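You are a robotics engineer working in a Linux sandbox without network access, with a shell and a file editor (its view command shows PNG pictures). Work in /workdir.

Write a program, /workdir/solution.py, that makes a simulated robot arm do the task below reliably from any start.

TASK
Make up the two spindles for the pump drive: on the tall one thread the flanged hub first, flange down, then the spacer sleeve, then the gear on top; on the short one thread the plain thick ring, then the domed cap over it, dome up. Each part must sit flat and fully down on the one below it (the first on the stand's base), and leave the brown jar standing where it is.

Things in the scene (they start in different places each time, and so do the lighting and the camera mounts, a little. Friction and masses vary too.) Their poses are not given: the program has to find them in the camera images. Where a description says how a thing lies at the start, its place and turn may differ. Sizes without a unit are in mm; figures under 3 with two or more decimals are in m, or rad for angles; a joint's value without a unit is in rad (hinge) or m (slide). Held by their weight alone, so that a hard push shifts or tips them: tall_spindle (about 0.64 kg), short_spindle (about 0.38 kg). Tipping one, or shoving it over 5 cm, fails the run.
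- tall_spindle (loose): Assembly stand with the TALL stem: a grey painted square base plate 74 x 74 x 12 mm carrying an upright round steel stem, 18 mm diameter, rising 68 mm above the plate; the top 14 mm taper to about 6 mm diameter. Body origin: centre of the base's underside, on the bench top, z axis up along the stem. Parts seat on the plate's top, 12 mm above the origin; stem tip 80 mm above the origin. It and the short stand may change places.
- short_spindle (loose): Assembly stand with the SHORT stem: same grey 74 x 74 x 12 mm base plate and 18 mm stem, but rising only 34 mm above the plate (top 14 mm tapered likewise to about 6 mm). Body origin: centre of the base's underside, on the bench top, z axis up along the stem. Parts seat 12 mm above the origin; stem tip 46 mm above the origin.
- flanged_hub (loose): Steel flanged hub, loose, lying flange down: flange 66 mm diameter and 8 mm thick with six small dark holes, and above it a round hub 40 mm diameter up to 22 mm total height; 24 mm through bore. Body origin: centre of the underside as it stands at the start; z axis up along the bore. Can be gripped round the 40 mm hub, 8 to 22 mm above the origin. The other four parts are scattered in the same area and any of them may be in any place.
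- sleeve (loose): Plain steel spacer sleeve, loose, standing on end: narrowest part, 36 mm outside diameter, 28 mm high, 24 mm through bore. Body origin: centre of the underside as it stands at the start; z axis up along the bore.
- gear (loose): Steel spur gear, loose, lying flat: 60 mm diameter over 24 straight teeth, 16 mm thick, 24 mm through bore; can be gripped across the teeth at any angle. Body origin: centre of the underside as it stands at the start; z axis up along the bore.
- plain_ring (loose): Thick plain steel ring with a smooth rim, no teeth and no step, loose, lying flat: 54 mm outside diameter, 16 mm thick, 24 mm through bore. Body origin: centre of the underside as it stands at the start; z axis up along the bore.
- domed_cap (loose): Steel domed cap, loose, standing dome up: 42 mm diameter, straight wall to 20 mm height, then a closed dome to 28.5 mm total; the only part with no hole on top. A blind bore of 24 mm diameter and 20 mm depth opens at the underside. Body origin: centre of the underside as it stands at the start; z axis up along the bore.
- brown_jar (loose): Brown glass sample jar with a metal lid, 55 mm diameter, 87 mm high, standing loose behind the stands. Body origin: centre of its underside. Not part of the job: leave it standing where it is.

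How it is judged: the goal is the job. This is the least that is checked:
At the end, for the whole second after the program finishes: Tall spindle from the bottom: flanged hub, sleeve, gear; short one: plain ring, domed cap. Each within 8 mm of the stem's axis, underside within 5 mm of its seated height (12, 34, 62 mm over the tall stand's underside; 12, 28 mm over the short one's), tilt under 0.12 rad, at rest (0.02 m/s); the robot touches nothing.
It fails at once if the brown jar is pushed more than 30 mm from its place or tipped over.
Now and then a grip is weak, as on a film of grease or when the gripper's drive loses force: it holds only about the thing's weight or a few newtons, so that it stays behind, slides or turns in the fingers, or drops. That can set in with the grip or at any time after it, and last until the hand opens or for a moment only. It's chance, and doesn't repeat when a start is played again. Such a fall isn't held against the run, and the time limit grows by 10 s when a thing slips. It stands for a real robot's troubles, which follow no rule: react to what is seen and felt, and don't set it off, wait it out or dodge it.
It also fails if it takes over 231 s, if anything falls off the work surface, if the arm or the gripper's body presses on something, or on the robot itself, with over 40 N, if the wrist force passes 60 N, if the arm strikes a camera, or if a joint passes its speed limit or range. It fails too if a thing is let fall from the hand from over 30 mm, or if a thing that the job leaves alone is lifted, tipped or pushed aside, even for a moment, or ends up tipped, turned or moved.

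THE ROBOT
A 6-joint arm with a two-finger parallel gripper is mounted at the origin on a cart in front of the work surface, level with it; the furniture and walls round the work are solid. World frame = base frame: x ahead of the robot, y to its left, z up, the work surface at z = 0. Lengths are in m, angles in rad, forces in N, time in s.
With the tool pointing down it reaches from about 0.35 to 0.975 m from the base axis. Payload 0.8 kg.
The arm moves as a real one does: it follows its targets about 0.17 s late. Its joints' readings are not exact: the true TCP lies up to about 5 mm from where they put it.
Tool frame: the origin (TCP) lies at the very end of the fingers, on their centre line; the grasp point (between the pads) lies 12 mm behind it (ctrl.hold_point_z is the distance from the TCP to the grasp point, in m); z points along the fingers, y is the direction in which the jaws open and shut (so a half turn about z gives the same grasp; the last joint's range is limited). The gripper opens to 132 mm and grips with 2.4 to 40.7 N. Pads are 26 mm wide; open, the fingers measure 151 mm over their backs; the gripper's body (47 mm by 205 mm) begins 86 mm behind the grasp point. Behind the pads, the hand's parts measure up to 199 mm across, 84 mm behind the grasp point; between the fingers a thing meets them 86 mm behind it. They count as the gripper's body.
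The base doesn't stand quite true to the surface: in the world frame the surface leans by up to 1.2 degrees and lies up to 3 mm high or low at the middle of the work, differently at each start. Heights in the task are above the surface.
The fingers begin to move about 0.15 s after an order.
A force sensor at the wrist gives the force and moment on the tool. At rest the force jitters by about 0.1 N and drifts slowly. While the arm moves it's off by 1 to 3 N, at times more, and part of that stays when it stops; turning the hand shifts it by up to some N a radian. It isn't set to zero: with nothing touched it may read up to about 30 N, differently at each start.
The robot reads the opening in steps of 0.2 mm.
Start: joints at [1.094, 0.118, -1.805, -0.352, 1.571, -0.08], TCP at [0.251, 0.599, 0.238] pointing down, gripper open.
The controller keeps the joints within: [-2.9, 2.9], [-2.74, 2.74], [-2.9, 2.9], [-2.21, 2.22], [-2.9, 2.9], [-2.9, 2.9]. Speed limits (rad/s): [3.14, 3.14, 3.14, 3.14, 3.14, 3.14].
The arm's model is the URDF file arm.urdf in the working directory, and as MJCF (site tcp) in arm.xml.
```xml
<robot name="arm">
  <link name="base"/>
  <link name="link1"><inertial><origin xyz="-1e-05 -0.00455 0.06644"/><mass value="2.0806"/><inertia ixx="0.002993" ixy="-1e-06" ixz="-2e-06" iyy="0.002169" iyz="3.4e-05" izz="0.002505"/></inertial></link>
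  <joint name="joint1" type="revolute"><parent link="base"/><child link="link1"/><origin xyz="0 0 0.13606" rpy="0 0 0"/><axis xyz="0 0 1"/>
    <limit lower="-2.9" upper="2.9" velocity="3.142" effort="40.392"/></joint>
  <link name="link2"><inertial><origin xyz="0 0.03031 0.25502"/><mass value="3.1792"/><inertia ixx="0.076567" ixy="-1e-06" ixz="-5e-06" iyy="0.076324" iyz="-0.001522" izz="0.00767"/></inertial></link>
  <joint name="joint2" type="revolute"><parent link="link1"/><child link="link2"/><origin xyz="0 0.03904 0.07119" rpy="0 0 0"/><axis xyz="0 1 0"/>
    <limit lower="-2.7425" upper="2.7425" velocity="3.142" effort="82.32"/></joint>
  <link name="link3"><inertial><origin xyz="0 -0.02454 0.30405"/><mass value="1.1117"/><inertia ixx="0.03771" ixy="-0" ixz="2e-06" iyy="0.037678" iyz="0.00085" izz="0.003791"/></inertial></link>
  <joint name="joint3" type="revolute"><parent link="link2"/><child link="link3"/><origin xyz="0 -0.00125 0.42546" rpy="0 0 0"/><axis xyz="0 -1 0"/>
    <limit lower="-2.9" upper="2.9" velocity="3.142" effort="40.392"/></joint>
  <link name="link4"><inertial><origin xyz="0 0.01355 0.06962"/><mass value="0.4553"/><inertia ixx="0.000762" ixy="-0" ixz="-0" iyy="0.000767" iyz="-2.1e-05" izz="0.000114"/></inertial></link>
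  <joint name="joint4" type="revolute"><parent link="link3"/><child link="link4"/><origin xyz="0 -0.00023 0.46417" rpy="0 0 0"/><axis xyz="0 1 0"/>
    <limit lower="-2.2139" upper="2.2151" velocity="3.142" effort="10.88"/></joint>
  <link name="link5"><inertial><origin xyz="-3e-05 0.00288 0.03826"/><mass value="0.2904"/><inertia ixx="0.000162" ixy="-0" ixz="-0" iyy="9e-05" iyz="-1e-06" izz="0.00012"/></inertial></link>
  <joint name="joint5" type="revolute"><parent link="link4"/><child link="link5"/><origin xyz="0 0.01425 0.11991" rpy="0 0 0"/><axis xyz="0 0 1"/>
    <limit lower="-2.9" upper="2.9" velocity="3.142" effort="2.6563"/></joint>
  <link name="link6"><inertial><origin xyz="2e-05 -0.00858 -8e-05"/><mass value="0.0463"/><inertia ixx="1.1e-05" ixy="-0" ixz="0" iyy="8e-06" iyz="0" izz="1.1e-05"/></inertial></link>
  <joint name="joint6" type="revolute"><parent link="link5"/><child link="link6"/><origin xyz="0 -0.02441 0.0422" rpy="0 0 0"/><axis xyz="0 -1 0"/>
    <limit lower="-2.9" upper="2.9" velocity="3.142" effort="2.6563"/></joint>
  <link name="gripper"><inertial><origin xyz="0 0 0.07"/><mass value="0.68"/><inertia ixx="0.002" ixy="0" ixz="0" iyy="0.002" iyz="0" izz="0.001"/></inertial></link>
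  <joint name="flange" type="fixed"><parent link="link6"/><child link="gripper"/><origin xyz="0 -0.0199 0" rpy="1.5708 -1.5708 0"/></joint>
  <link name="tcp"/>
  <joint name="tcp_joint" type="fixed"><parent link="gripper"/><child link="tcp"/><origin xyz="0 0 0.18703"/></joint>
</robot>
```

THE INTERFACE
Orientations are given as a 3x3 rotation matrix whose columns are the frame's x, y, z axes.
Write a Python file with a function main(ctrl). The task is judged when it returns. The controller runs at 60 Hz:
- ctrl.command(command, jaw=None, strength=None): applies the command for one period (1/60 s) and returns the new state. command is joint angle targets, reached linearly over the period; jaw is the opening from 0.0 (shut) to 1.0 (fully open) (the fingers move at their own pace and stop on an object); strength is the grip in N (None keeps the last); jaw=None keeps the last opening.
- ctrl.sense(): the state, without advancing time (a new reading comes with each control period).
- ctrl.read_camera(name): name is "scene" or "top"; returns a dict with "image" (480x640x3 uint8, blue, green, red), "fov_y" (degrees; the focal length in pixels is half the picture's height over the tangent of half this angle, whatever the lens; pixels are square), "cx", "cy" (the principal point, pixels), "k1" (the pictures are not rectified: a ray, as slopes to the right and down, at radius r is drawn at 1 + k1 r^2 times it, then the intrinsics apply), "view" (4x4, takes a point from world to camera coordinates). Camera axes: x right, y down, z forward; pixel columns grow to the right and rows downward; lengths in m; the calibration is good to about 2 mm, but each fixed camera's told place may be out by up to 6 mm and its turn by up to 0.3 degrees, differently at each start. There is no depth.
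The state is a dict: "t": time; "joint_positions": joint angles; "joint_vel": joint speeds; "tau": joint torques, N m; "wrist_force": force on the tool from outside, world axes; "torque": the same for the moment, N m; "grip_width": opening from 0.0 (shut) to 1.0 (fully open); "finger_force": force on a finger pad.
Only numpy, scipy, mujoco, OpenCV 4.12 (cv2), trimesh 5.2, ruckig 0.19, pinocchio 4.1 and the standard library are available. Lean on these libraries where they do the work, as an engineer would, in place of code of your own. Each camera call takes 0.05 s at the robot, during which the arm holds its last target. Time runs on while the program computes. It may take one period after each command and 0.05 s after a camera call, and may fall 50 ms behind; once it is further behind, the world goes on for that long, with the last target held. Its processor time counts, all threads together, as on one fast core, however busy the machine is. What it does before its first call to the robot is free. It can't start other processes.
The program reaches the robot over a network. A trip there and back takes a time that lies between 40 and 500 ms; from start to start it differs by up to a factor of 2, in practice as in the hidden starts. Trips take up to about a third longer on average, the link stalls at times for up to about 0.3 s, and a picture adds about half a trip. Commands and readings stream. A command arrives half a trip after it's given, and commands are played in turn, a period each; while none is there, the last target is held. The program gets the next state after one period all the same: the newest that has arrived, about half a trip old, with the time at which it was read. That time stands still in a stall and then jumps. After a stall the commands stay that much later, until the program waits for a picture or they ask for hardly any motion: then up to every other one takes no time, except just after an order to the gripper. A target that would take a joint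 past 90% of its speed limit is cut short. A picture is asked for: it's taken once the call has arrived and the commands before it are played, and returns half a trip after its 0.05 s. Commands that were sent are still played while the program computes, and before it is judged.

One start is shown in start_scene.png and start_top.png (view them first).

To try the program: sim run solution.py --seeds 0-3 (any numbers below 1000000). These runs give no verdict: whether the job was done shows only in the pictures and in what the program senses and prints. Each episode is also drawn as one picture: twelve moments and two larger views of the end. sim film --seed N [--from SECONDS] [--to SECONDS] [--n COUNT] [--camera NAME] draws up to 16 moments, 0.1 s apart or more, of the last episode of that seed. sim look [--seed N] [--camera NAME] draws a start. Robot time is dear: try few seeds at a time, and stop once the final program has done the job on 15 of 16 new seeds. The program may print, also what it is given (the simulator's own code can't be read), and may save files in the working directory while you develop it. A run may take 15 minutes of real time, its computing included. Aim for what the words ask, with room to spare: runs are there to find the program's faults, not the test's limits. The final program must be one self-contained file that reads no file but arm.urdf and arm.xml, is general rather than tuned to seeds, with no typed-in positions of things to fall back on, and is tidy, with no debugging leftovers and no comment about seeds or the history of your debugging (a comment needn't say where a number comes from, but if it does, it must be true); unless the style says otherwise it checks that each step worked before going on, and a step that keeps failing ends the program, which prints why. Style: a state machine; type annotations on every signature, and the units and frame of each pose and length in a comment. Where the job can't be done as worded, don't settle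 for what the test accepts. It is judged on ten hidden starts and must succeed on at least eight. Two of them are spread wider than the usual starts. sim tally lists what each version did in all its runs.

View /workdir/start_scene.png

View /workdir/start_top.png

```bash
cd /workdir; ls -la; cat arm.xml; sim --help; nproc; python --version
```

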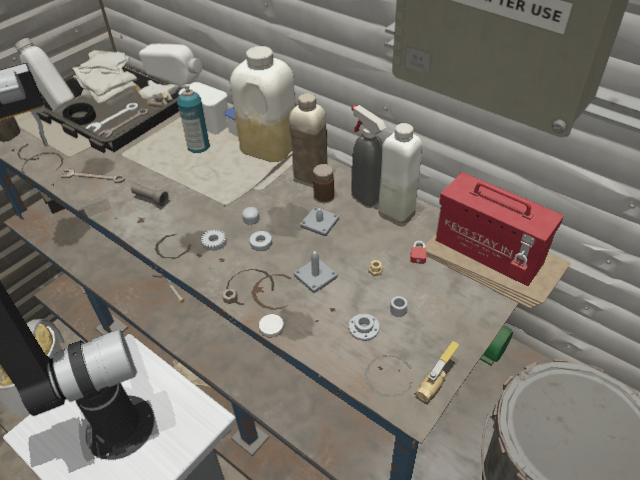

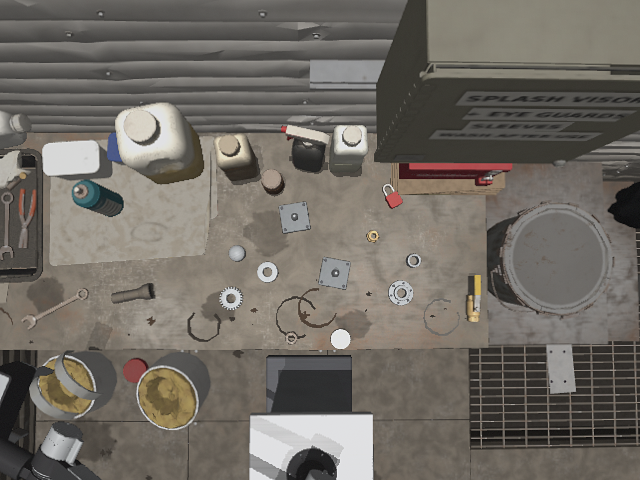

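```text
total 864
drwxr-xr-x  3 agent agent   4096 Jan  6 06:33 .
drwxr-xr-x 23 root  root    4096 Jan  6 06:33 ..
-rw-r--r--  1 agent agent   3028 Jan  1  1970 arm.urdf
-rw-r--r--  1 agent agent   2073 Jan  1  1970 arm.xml
drwxr-xr-x  2 agent agent   4096 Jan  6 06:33 pics
-rw-r--r--  1 agent agent 455242 Jan  1  1970 start_scene.png
-rw-r--r--  1 agent agent 403508 Jan  1  1970 start_top.png
<mujoco model="arm">
  <compiler angle="radian" eulerseq="XYZ"/>
  <worldbody>
    <body name="link1" pos="0 0 0.13606" euler="0 0 0">
      <joint name="joint1" axis="0 0 1" range="-2.9 2.9" armature="0.207"/>
      <inertial pos="-1e-05 -0.00455 0.06644" mass="2.0806" fullinertia="0.002993 0.002169 0.002505 -1e-06 -2e-06 3.4e-05"/>
      <body name="link2" pos="0 0.03904 0.07119" euler="0 0 0">
        <joint name="joint2" axis="0 1 0" range="-2.7425 2.7425" armature="0.396"/>
        <inertial pos="0 0.03031 0.25502" mass="3.1792" fullinertia="0.076567 0.076324 0.00767 -1e-06 -5e-06 -0.001522"/>
        <body name="link3" pos="0 -0.00125 0.42546" euler="0 0 0">
          <joint name="joint3" axis="0 -1 0" range="-2.9 2.9" armature="0.128"/>
          <inertial pos="0 -0.02454 0.30405" mass="1.1117" fullinertia="0.03771 0.037678 0.003791 -0 2e-06 0.00085"/>
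          <body name="link4" pos="0 -0.00023 0.46417" euler="0 0 0">
            <joint name="joint4" axis="0 1 0" range="-2.2139 2.2151" armature="0.0216"/>
            <inertial pos="0 0.01355 0.06962" mass="0.4553" fullinertia="0.000762 0.000767 0.000114 -0 -0 -2.1e-05"/>
            <body name="link5" pos="0 0.01425 0.11991" euler="0 0 0">
              <joint name="joint5" axis="0 0 1" range="-2.9 2.9" armature="0.00568"/>
              <inertial pos="-3e-05 0.00288 0.03826" mass="0.2904" fullinertia="0.000162 9e-05 0.00012 -0 -0 -1e-06"/>
              <body name="link6" pos="0 -0.02441 0.0422" euler="0 0 0">
                <joint name="joint6" axis="0 -1 0" range="-2.9 2.9" armature="0.00251"/>
                <inertial pos="2e-05 -0.00858 -8e-05" mass="0.0463" fullinertia="1.1e-05 8e-06 1.1e-05 -0 0 0"/>
                <body name="gripper" pos="0 -0.0199 0" euler="1.5708 -1.5708 0">
                  <inertial pos="0 0 0.070" mass="0.68" diaginertia="0.002 0.002 0.001"/>
                  <site name="tcp" pos="0 0 0.18703"/>
                </body>
              </body>
            </body>
          </body>
        </body>
      </body>
    </body>
  </worldbody>
</mujoco>usage: sim [-h] {run,look,film,tally} ...

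positional arguments:
  {run,look,film,tally}

options:
  -h, --help            show this help message and exit
4
Python 3.13.15
```

```bash
cd /workdir; for c in run look film tally; do sim $c --help; done; ls pics; cat arm.urdf | tail -20; for s in 0 1 2 3; do sim look --seed $s; done; ls pics
```

```text
usage: sim run [-h] [--seeds SEEDS] [--film] program

positional arguments:
  program

options:
  -h, --help     show this help message and exit
  --seeds SEEDS
  --film
usage: sim look [-h] [--seed SEED] [--camera CAMERA]

options:
  -h, --help       show this help message and exit
  --seed SEED
  --camera CAMERA
usage: sim film [-h] [--seed SEED] [--from START] [--to STOP] [--n N]
                [--camera CAMERA]

options:
  -h, --help       show this help message and exit
  --seed SEED
  --from START
  --to STOP
  --n N
  --camera CAMERA
usage: sim tally [-h] [program]

positional arguments:
  program

options:
  -h, --help  show this help message and exit
  <link name="link2"><inertial><origin xyz="0 0.03031 0.25502"/><mass value="3.1792"/><inertia ixx="0.076567" ixy="-1e-06" ixz="-5e-06" iyy="0.076324" iyz="-0.001522" izz="0.00767"/></inertial></link>
  <joint name="joint2" type="revolute"><parent link="link1"/><child link="link2"/><origin xyz="0 0.03904 0.07119" rpy="0 0 0"/><axis xyz="0 1 0"/>
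    <limit lower="-2.7425" upper="2.7425" velocity="3.142" effort="82.32"/></joint>
  <link name="link3"><inertial><origin xyz="0 -0.02454 0.30405"/><mass value="1.1117"/><inertia ixx="0.03771" ixy="-0" ixz="2e-06" iyy="0.037678" iyz="0.00085" izz="0.003791"/></inertial></link>
  <joint name="joint3" type="revolute"><parent link="link2"/><child link="link3"/><origin xyz="0 -0.00125 0.42546" rpy="0 0 0"/><axis xyz="0 -1 0"/>
    <limit lower="-2.9" upper="2.9" velocity="3.142" effort="40.392"/></joint>
  <link name="link4"><inertial><origin xyz="0 0.01355 0.06962"/><mass value="0.4553"/><inertia ixx="0.000762" ixy="-0" ixz="-0" iyy="0.000767" iyz="-2.1e-05" izz="0.000114"/></inertial></link>
  <joint name="joint4" type="revolute"><parent link="link3"/><child link="link4"/><origin xyz="0 -0.00023 0.46417" rpy="0 0 0"/><axis xyz="0 1 0"/>
    <limit lower="-2.2139" upper="2.2151" velocity="3.142" effort="10.88"/></joint>
  <link name="link5"><inertial><origin xyz="-3e-05 0.00288 0.03826"/><mass value="0.2904"/><inertia ixx="0.000162" ixy="-0" ixz="-0" iyy="9e-05" iyz="-1e-06" izz="0.00012"/></inertial></link>
  <joint name="joint5" type="revolute"><parent link="link4"/><child link="link5"/><origin xyz="0 0.01425 0.11991" rpy="0 0 0"/><axis xyz="0 0 1"/>
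    <limit lower="-2.9" upper="2.9" velocity="3.142" effort="2.6563"/></joint>
  <link name="link6"><inertial><origin xyz="2e-05 -0.00858 -8e-05"/><mass value="0.0463"/><inertia ixx="1.1e-05" ixy="-0" ixz="0" iyy="8e-06" iyz="0" izz="1.1e-05"/></inertial></link>
  <joint name="joint6" type="revolute"><parent link="link5"/><child link="link6"/><origin xyz="0 -0.02441 0.0422" rpy="0 0 0"/><axis xyz="0 -1 0"/>
    <limit lower="-2.9" upper="2.9" velocity="3.142" effort="2.6563"/></joint>
  <link name="gripper"><inertial><origin xyz="0 0 0.07"/><mass value="0.68"/><inertia ixx="0.002" ixy="0" ixz="0" iyy="0.002" iyz="0" izz="0.001"/></inertial></link>
  <joint name="flange" type="fixed"><parent link="link6"/><child link="gripper"/><origin xyz="0 -0.0199 0" rpy="1.5708 -1.5708 0"/></joint>
  <link name="tcp"/>
  <joint name="tcp_joint" type="fixed"><parent link="gripper"/><child link="tcp"/><origin xyz="0 0 0.18703"/></joint>
</robot>picture: /workdir/pics/look_1.png
picture: /workdir/pics/look_2.png
picture: /workdir/pics/look_3.png
picture: /workdir/pics/look_4.png
look_1.png
look_2.png
look_3.png
look_4.png
```

View /workdir/pics/look_1.png

View /workdir/pics/look_2.png

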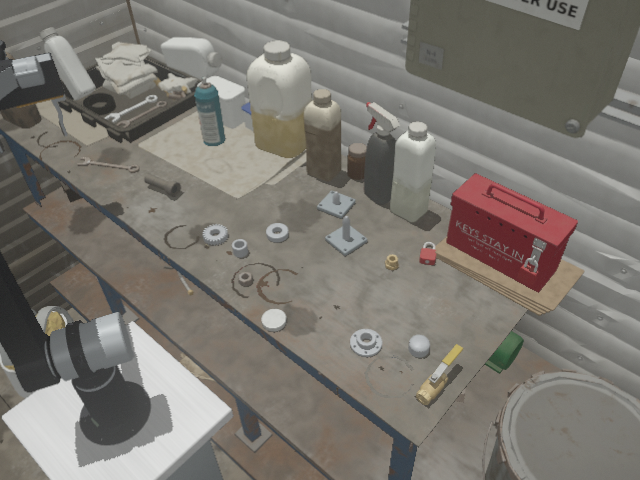

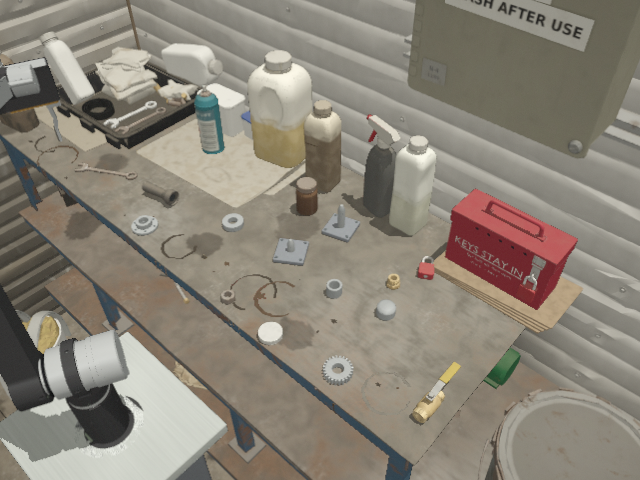

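```bash
cd /workdir; mkdir -p dev data; cat > dev/cap.py <<'E'
import numpy as np, pickle, time, os, glob
def main(ctrl):
    s=ctrl.sense(); print({k:np.round(v,3) for k,v in s.items()}, ctrl.hold_point_z)
    out={}
    for n in ("top","scene"):
        out[n]=[ctrl.read_camera(n) for _ in range(2)]
        c=out[n][0]; print(n,{k:np.round(v,4).tolist() for k,v in c.items() if k!="image"}, ctrl.sense()["t"])
    k=len(glob.glob("data/cap_*.pkl"))
    pickle.dump(out,open("data/cap_%03d_%d.pkl"%(k,int(abs(out['top'][0]['view'][0,3])*1e6)),"wb"))
E
time sim run dev/cap.py --seeds 0-3; ls data
```

```text
seed 0: ran (3.35 s)
  peaks (forces smoothed over 0.04 s; joint_speed as a share of its limit): {'wrist_N': 2.83, 'joint_speed': 0.04}
  printed:
    {'t': np.float64(0.0), 'joint_positions': array([ 1.096,  0.125, -1.816, -0.339,  1.575, -0.08 ]), 'joint_vel': array([-0.   , -0.027,  0.092, -0.098,  0.009,  0.   ]), 'tau': array([-4.4000e-02, -1.2147e+01,  1.0372e+01, -1.7350e+00, -1.0000e-03,
            3.0000e-03]), 'wrist_force': array([  3.203,   6.213, -10.411]), 'torque': array([ 0.163, -0.198, -0.067]), 'finger_force': np.float64(0.0), 'grip_width': np.float64(1.001)} 0.0115
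    top {'fov_y': 49.5596, 'cx': 315.5956, 'cy': 241.6035, 'k1': -0.0264, 'view': [[0.0027, -1.0, -0.0096, 0.0182], [-0.9987, -0.0022, -0.0504, 0.6099], [0.0504, 0.0098, -0.9987, 1.3233], [0.0, 0.0, 0.0, 1.0]]} 0.8667
    scene {'fov_y': 44.6032, 'cx': 324.809, 'cy': 236.6927, 'k1': -0.0123, 'view': [[0.6608, -0.7498, -0.0335, -0.3907], [-0.5386, -0.4426, -0.7169, 0.3354], [0.5227, 0.4918, -0.6964, 1.1037], [0.0, 0.0, 0.0, 1.0]]} 1.9
seed 1: ran (3.04 s)
  peaks (forces smoothed over 0.04 s; joint_speed as a share of its limit): {'wrist_N': 1.22, 'joint_speed': 0.03}
  printed:
    {'t': np.float64(0.0), 'joint_positions': array([ 1.1  ,  0.118, -1.817, -0.338,  1.575, -0.08 ]), 'joint_vel': array([-0.007, -0.011,  0.037, -0.039,  0.087, -0.001]), 'tau': array([-2.1600e-01, -1.7968e+01,  1.0580e+01, -1.6950e+00,  8.0000e-03,
            6.0000e-03]), 'wrist_force': array([ 0.941, -5.883, -2.684]), 'torque': array([-0.063,  0.026, -0.07 ]), 'finger_force': np.float64(0.0), 'grip_width': np.float64(1.001)} 0.0115
    top {'fov_y': 49.5596, 'cx': 315.5956, 'cy': 241.6035, 'k1': -0.0264, 'view': [[-0.0192, -0.9998, 0.0075, 0.0132], [-0.9998, 0.0191, -0.0098, 0.5768], [0.0096, -0.0077, -0.9999, 1.3404], [0.0, 0.0, 0.0, 1.0]]} 0.75
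    scene {'fov_y': 44.6032, 'cx': 324.809, 'cy': 236.6927, 'k1': -0.0123, 'view': [[0.6703, -0.742, -0.0137, -0.4026], [-0.5297, -0.4655, -0.709, 0.3586], [0.5197, 0.4825, -0.705, 1.0878], [0.0, 0.0, 0.0, 1.0]]} 1.6167
seed 2: ran (3.08 s)
  peaks (forces smoothed over 0.04 s; joint_speed as a share of its limit): {'wrist_N': 0.58, 'joint_speed': 0.01}
  printed:
    {'t': np.float64(0.0), 'joint_positions': array([ 1.094,  0.126, -1.806, -0.337,  1.573, -0.08 ]), 'joint_vel': array([-0.001, -0.01 ,  0.032, -0.039,  0.007, -0.002]), 'tau': array([-2.0000e-03, -1.2367e+01,  1.4068e+01, -1.7410e+00, -1.0000e-03,
           -5.0000e-03]), 'wrist_force': array([-0.239, -2.275, -8.924]), 'torque': array([ 0.08 ,  0.121, -0.032]), 'finger_force': np.float64(0.0), 'grip_width': np.float64(1.001)} 0.0115
    top {'fov_y': 49.5596, 'cx': 315.5956, 'cy': 241.6035, 'k1': -0.0264, 'view': [[-0.0294, -0.9994, -0.0183, 0.0248], [-0.9982, 0.0303, -0.0515, 0.5934], [0.052, 0.0167, -0.9985, 1.3441], [0.0, 0.0, 0.0, 1.0]]} 0.7583
    scene {'fov_y': 44.6032, 'cx': 324.809, 'cy': 236.6927, 'k1': -0.0123, 'view': [[0.6746, -0.7382, -0.0063, -0.4044], [-0.5148, -0.4643, -0.7207, 0.3221], [0.5291, 0.4894, -0.6932, 1.1062], [0.0, 0.0, 0.0, 1.0]]} 1.6417
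seed 3: ran (3.56 s)
  peaks (forces smoothed over 0.04 s; joint_speed as a share of its limit): {'wrist_N': 0.12, 'joint_speed': 0.02}
  printed:
    {'t': np.float64(0.0), 'joint_positions': array([ 1.089,  0.118, -1.806, -0.337,  1.566, -0.08 ]), 'joint_vel': array([-0.001, -0.001,  0.006, -0.001, -0.055, -0.002]), 'tau': array([ 2.4000e-01, -1.9424e+01,  1.5003e+01, -1.7580e+00,  7.0000e-03,
           -1.0000e-03]), 'wrist_force': array([ 2.92 , -0.033,  0.232]), 'torque': array([-0.004, -0.038, -0.015]), 'finger_force': np.float64(0.0), 'grip_width': np.float64(1.001)} 0.0115
    top {'fov_y': 49.5596, 'cx': 315.5956, 'cy': 241.6035, 'k1': -0.0264, 'view': [[-0.0124, -0.9999, -0.0089, 0.0137], [-0.9985, 0.0129, -0.0538, 0.5889], [0.054, 0.0082, -0.9985, 1.3354], [0.0, 0.0, 0.0, 1.0]]} 0.9583
    scene {'fov_y': 44.6032, 'cx': 324.809, 'cy': 236.6927, 'k1': -0.0123, 'view': [[0.6976, -0.7158, 0.0297, -0.4025], [-0.4756, -0.4937, -0.728, 0.3185], [0.5358, 0.4938, -0.6849, 1.0931], [0.0, 0.0, 0.0, 1.0]]} 2.0917
4 run
cap_000_24849.pkl
cap_001_13198.pkl
cap_002_18183.pkl
cap_003_13683.pkl

real	0m7.260s
user	0m0.025s
sys	0m0.004s
```

```bash
cd /workdir; mkdir -p looks; for s in $(seq 0 39); do for c in top scene; do p=$(sim look --seed $s --camera $c | awk '{print $2}'); mv $p looks/${c}_$s.png; done; done
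cat > dev/sheet.py <<'E'
import cv2,numpy as np
ims=[cv2.resize(cv2.imread(f"looks/top_{s}.png")[150:365,150:490],None,fx=1.4,fy=1.4,interpolation=cv2.INTER_CUBIC) for s in range(16)]
cv2.imwrite("pics/sheet.png",np.vstack([np.hstack(ims[i:i+4]) for i in range(0,16,4)]))
a=cv2.resize(cv2.imread("looks/top_0.png")[150:365,180:480],None,fx=5,fy=5,interpolation=cv2.INTER_NEAREST)
cv2.imwrite("pics/z1.png",a)
a=cv2.resize(cv2.imread("looks/scene_0.png")[160:380,170:470],None,fx=5,fy=5,interpolation=cv2.INTER_NEAREST)
cv2.imwrite("pics/z2.png",a)
E
python dev/sheet.py
```

View /workdir/pics/sheet.png

View /workdir/pics/z1.png

View /workdir/pics/z2.png

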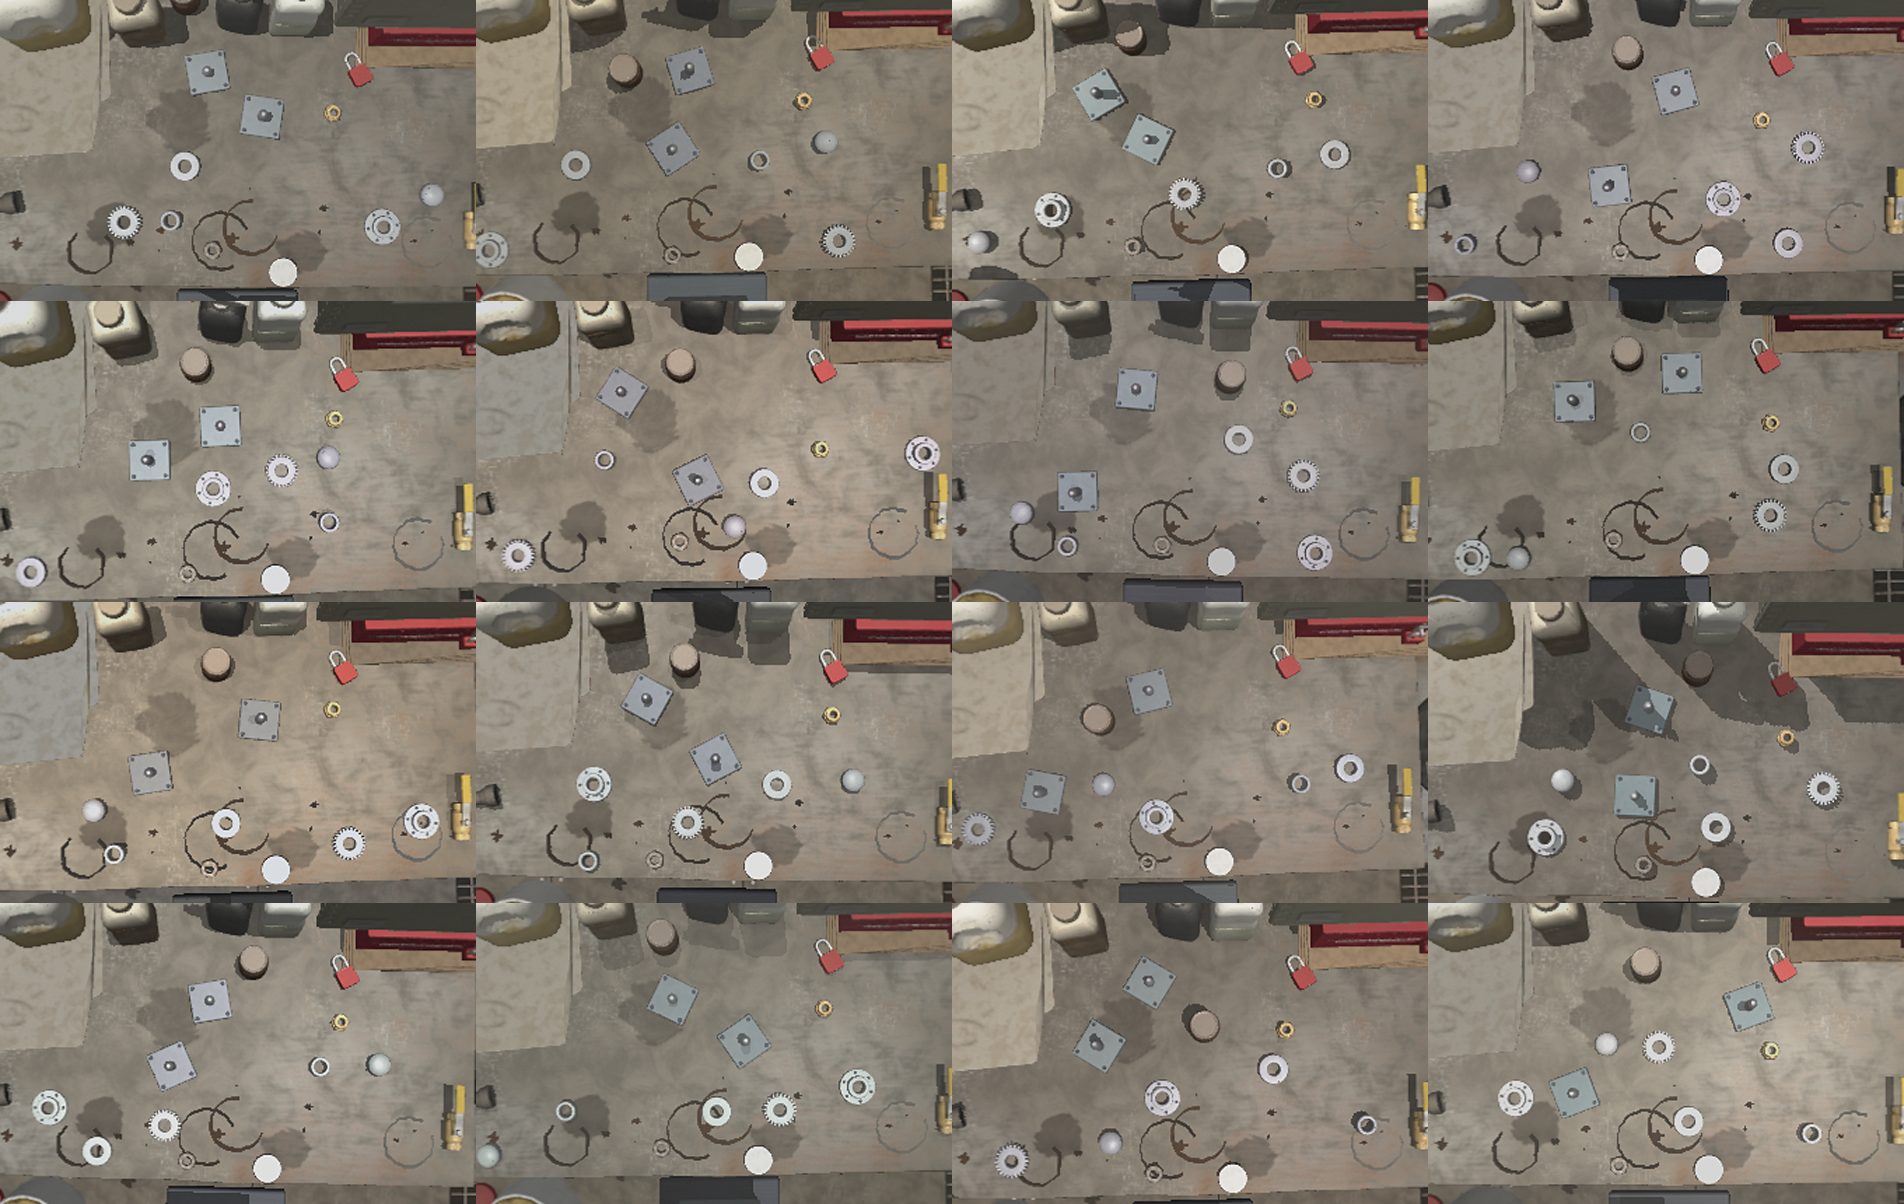

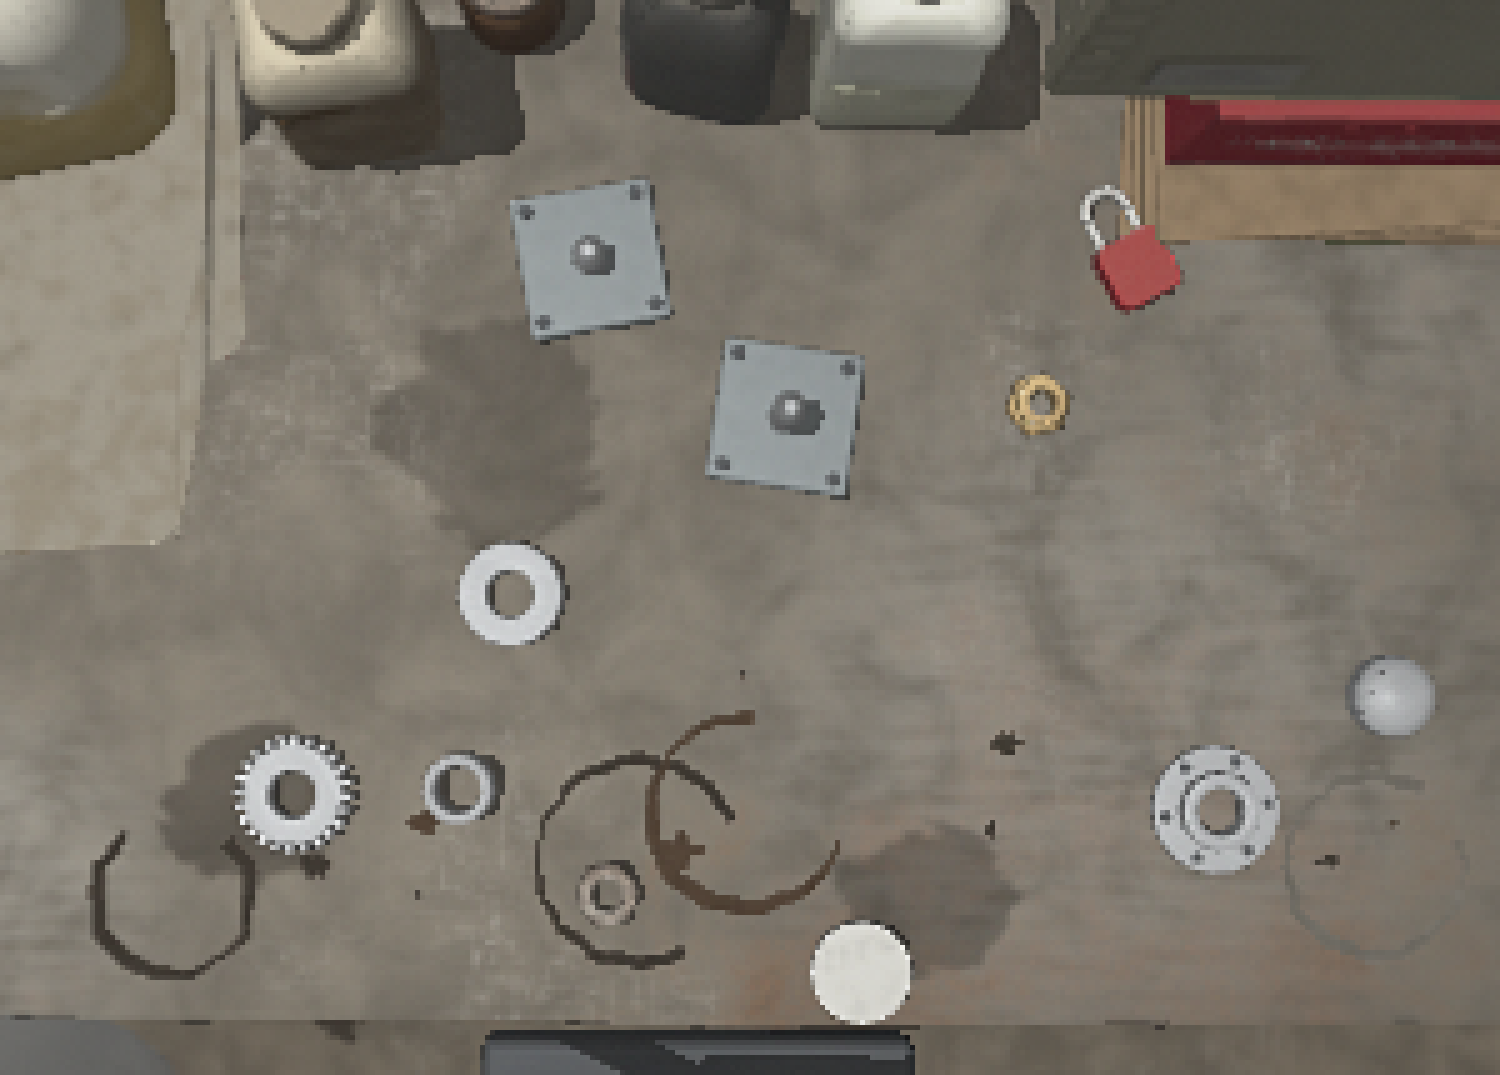

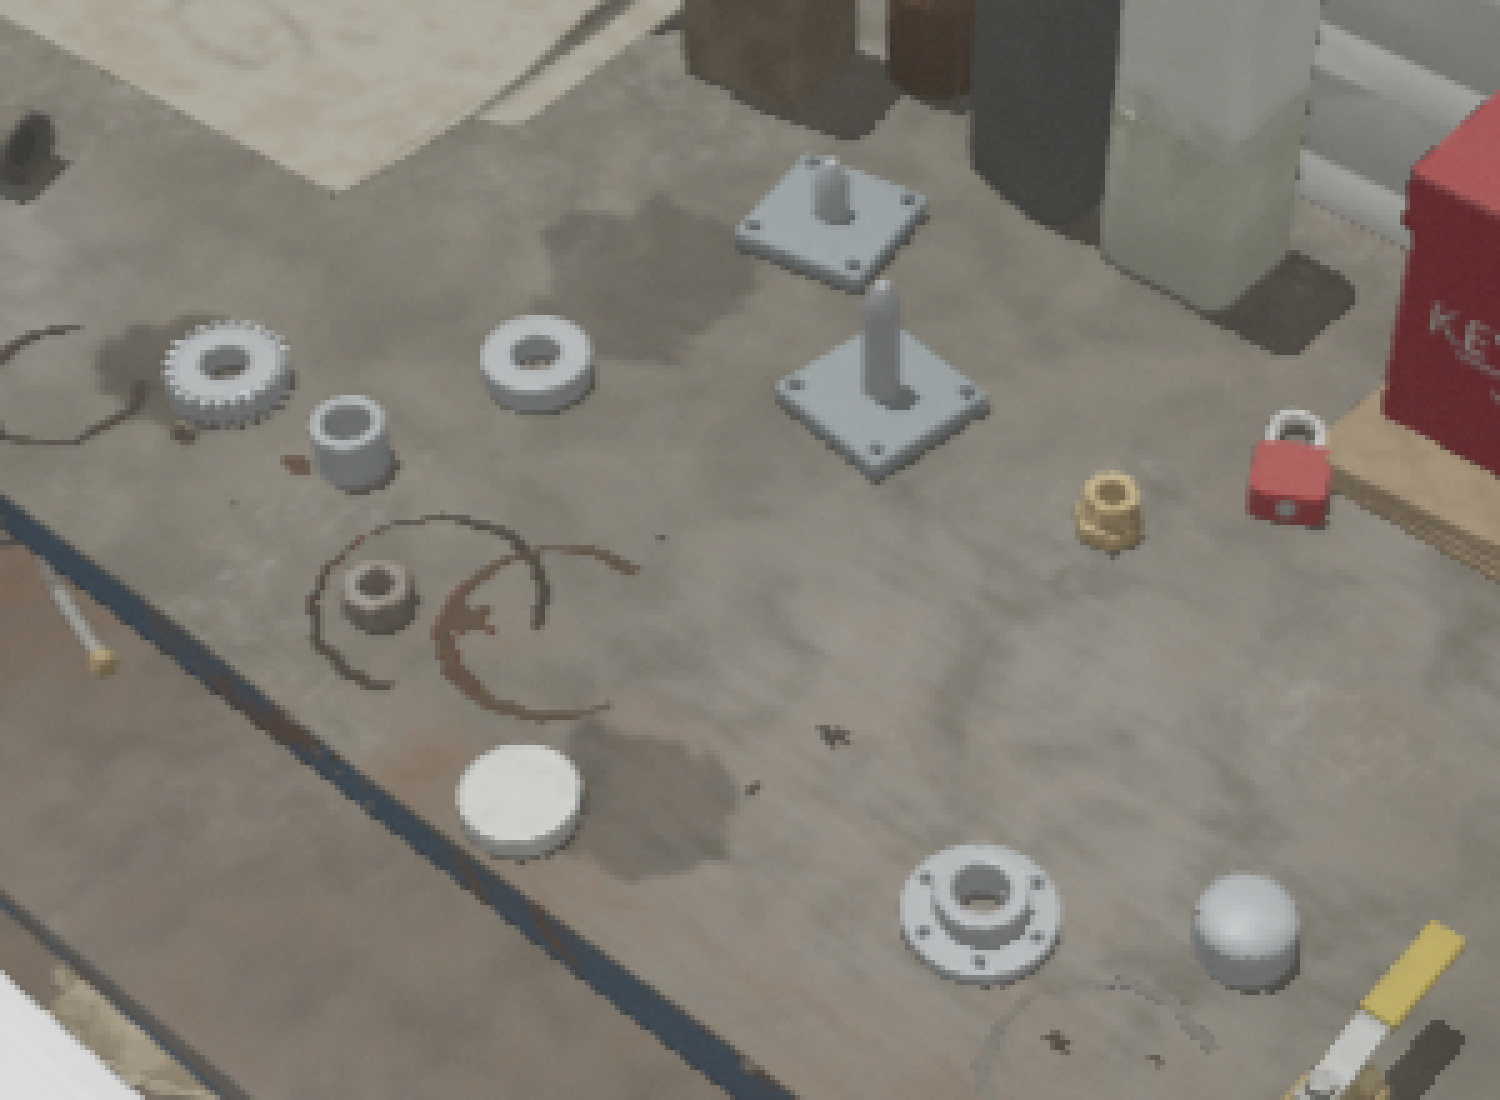

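```bash
cd /workdir; cat > dev/arm1.py <<'E'
import numpy as np, pickle, mujoco, glob
m=mujoco.MjModel.from_xml_path("arm.xml"); d=mujoco.MjData(m)
from scipy.spatial.transform import Rotation as Ro
def fk(q):
    d.qpos[:]=q; mujoco.mj_kinematics(m,d); mujoco.mj_comPos(m,d)
    return d.site_xpos[0].copy(), d.site_xmat[0].reshape(3,3).copy()
def Rd(a): return np.array([[np.cos(a),np.sin(a),0],[np.sin(a),-np.cos(a),0],[0,0,-1.]])
def ik(p,R,q):
    q=q.copy(); J=np.zeros((6,6))
    for i in range(20):
        P,Q=fk(q); e=np.r_[p-P,Ro.from_matrix(R@Q.T).as_rotvec()]
        if np.abs(e).max()<1e-6: break
        mujoco.mj_jacSite(m,d,J[:3],J[3:],0); q+=np.linalg.solve(J,e)
    return q
def main(ctrl):
    s=ctrl.sense(); q=np.array([1.094, 0.118, -1.805, -0.352, 1.571, -0.08]); p,R=fk(q); print(p,R)
    a=np.arctan2(R[1,0],R[0,0]); print(a)
    log=[]; st={'q':q,'p':p,'a':a}; pics=[]
    def step(jaw=None,strength=None):
        st['q']=ik(st['p'],Rd(st['a']),st['q']); s=ctrl.command(st['q'],jaw,strength); log.append((st['q'].copy(),st['p'].copy(),st['a'],dict(s))); return s
    def move(p,a,T,w=1.5,jaw=None):
        p0,a0=st['p'].copy(),st['a']; n=int(T*60)
        for i in range(1,n+1):
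            u=i/n; u=u**3*(10-15*u+6*u*u); st['p']=p0+(np.array(p)-p0)*u; st['a']=a0+(a-a0)*u; step(jaw)
        for i in range(int(w*60)): s=step()
        return s
    move(p,a,.1,1)
    a0=0 if abs(a)<np.pi/2 else np.pi*np.sign(a)
    move([.52,-.08,.15],a0,2.5,2,jaw=.6)
    pics.append([ctrl.read_camera(n) for n in("top","scene")])
    move([.52,-.08,.025],a0,1.2,2)
    f0=np.mean([l[3]['wrist_force'] for l in log[-20:]],0)
    for i in range(600):
        st['p'][2]-=.006/60; s=step()
        if s['wrist_force'][2]-f0[2]>6: break
    move(st['p'],a0,.1,1)
    move(st['p']+[0,0,.006],a0,.5,1.5)
    pics.append([ctrl.read_camera(n) for n in("top","scene")])
    move(st['p']+[0,0,.03],a0,.6,1)
    for dv in ([.003,0,0],[-.003,0,0],[0,.003,0],[0,-.003,0]): move(st['p']+dv,a0,.3,1.2)
    move(st['p'],a0+np.pi/2,1.2,1.5)
    move(st['p'],a0+np.pi/2,.1,1.5,jaw=0)
    pics.append([ctrl.read_camera(n) for n in("top","scene")])
    move(st['p'],a0+np.pi/2,.1,1.5,jaw=1)
    pics.append([ctrl.read_camera(n) for n in("top","scene")])
    pickle.dump((log,pics),open("data/arm_%d.pkl"%len(glob.glob("data/arm_*")),"wb"))
E
sim run dev/arm1.py --seeds 0; python -c "import matplotlib; print(matplotlib.__version__)"
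```

```text
seed 0: ran (34.83 s)
  peaks (forces smoothed over 0.04 s; joint_speed as a share of its limit): {'wrist_N': 26.93, 'joint_speed': 0.75}
  printed:
    [0.25123674 0.59937452 0.23825502] [[ 3.86468952e-01  9.22302376e-01 -2.77818082e-04]
     [ 9.22302399e-01 -3.86468987e-01 -8.60651023e-05]
     [-1.86746121e-04 -2.22970793e-04 -9.99999958e-01]]
    1.1739963265299973
seed 0 drawn, picture: /workdir/pics/film_5_0.png
1 run
Traceback (most recent call last):
  File "<string>", line 1, in <module>
    import matplotlib; print(matplotlib.__version__)
    ^^^^^^^^^^^^^^^^^
ModuleNotFoundError: No module named 'matplotlib'
```

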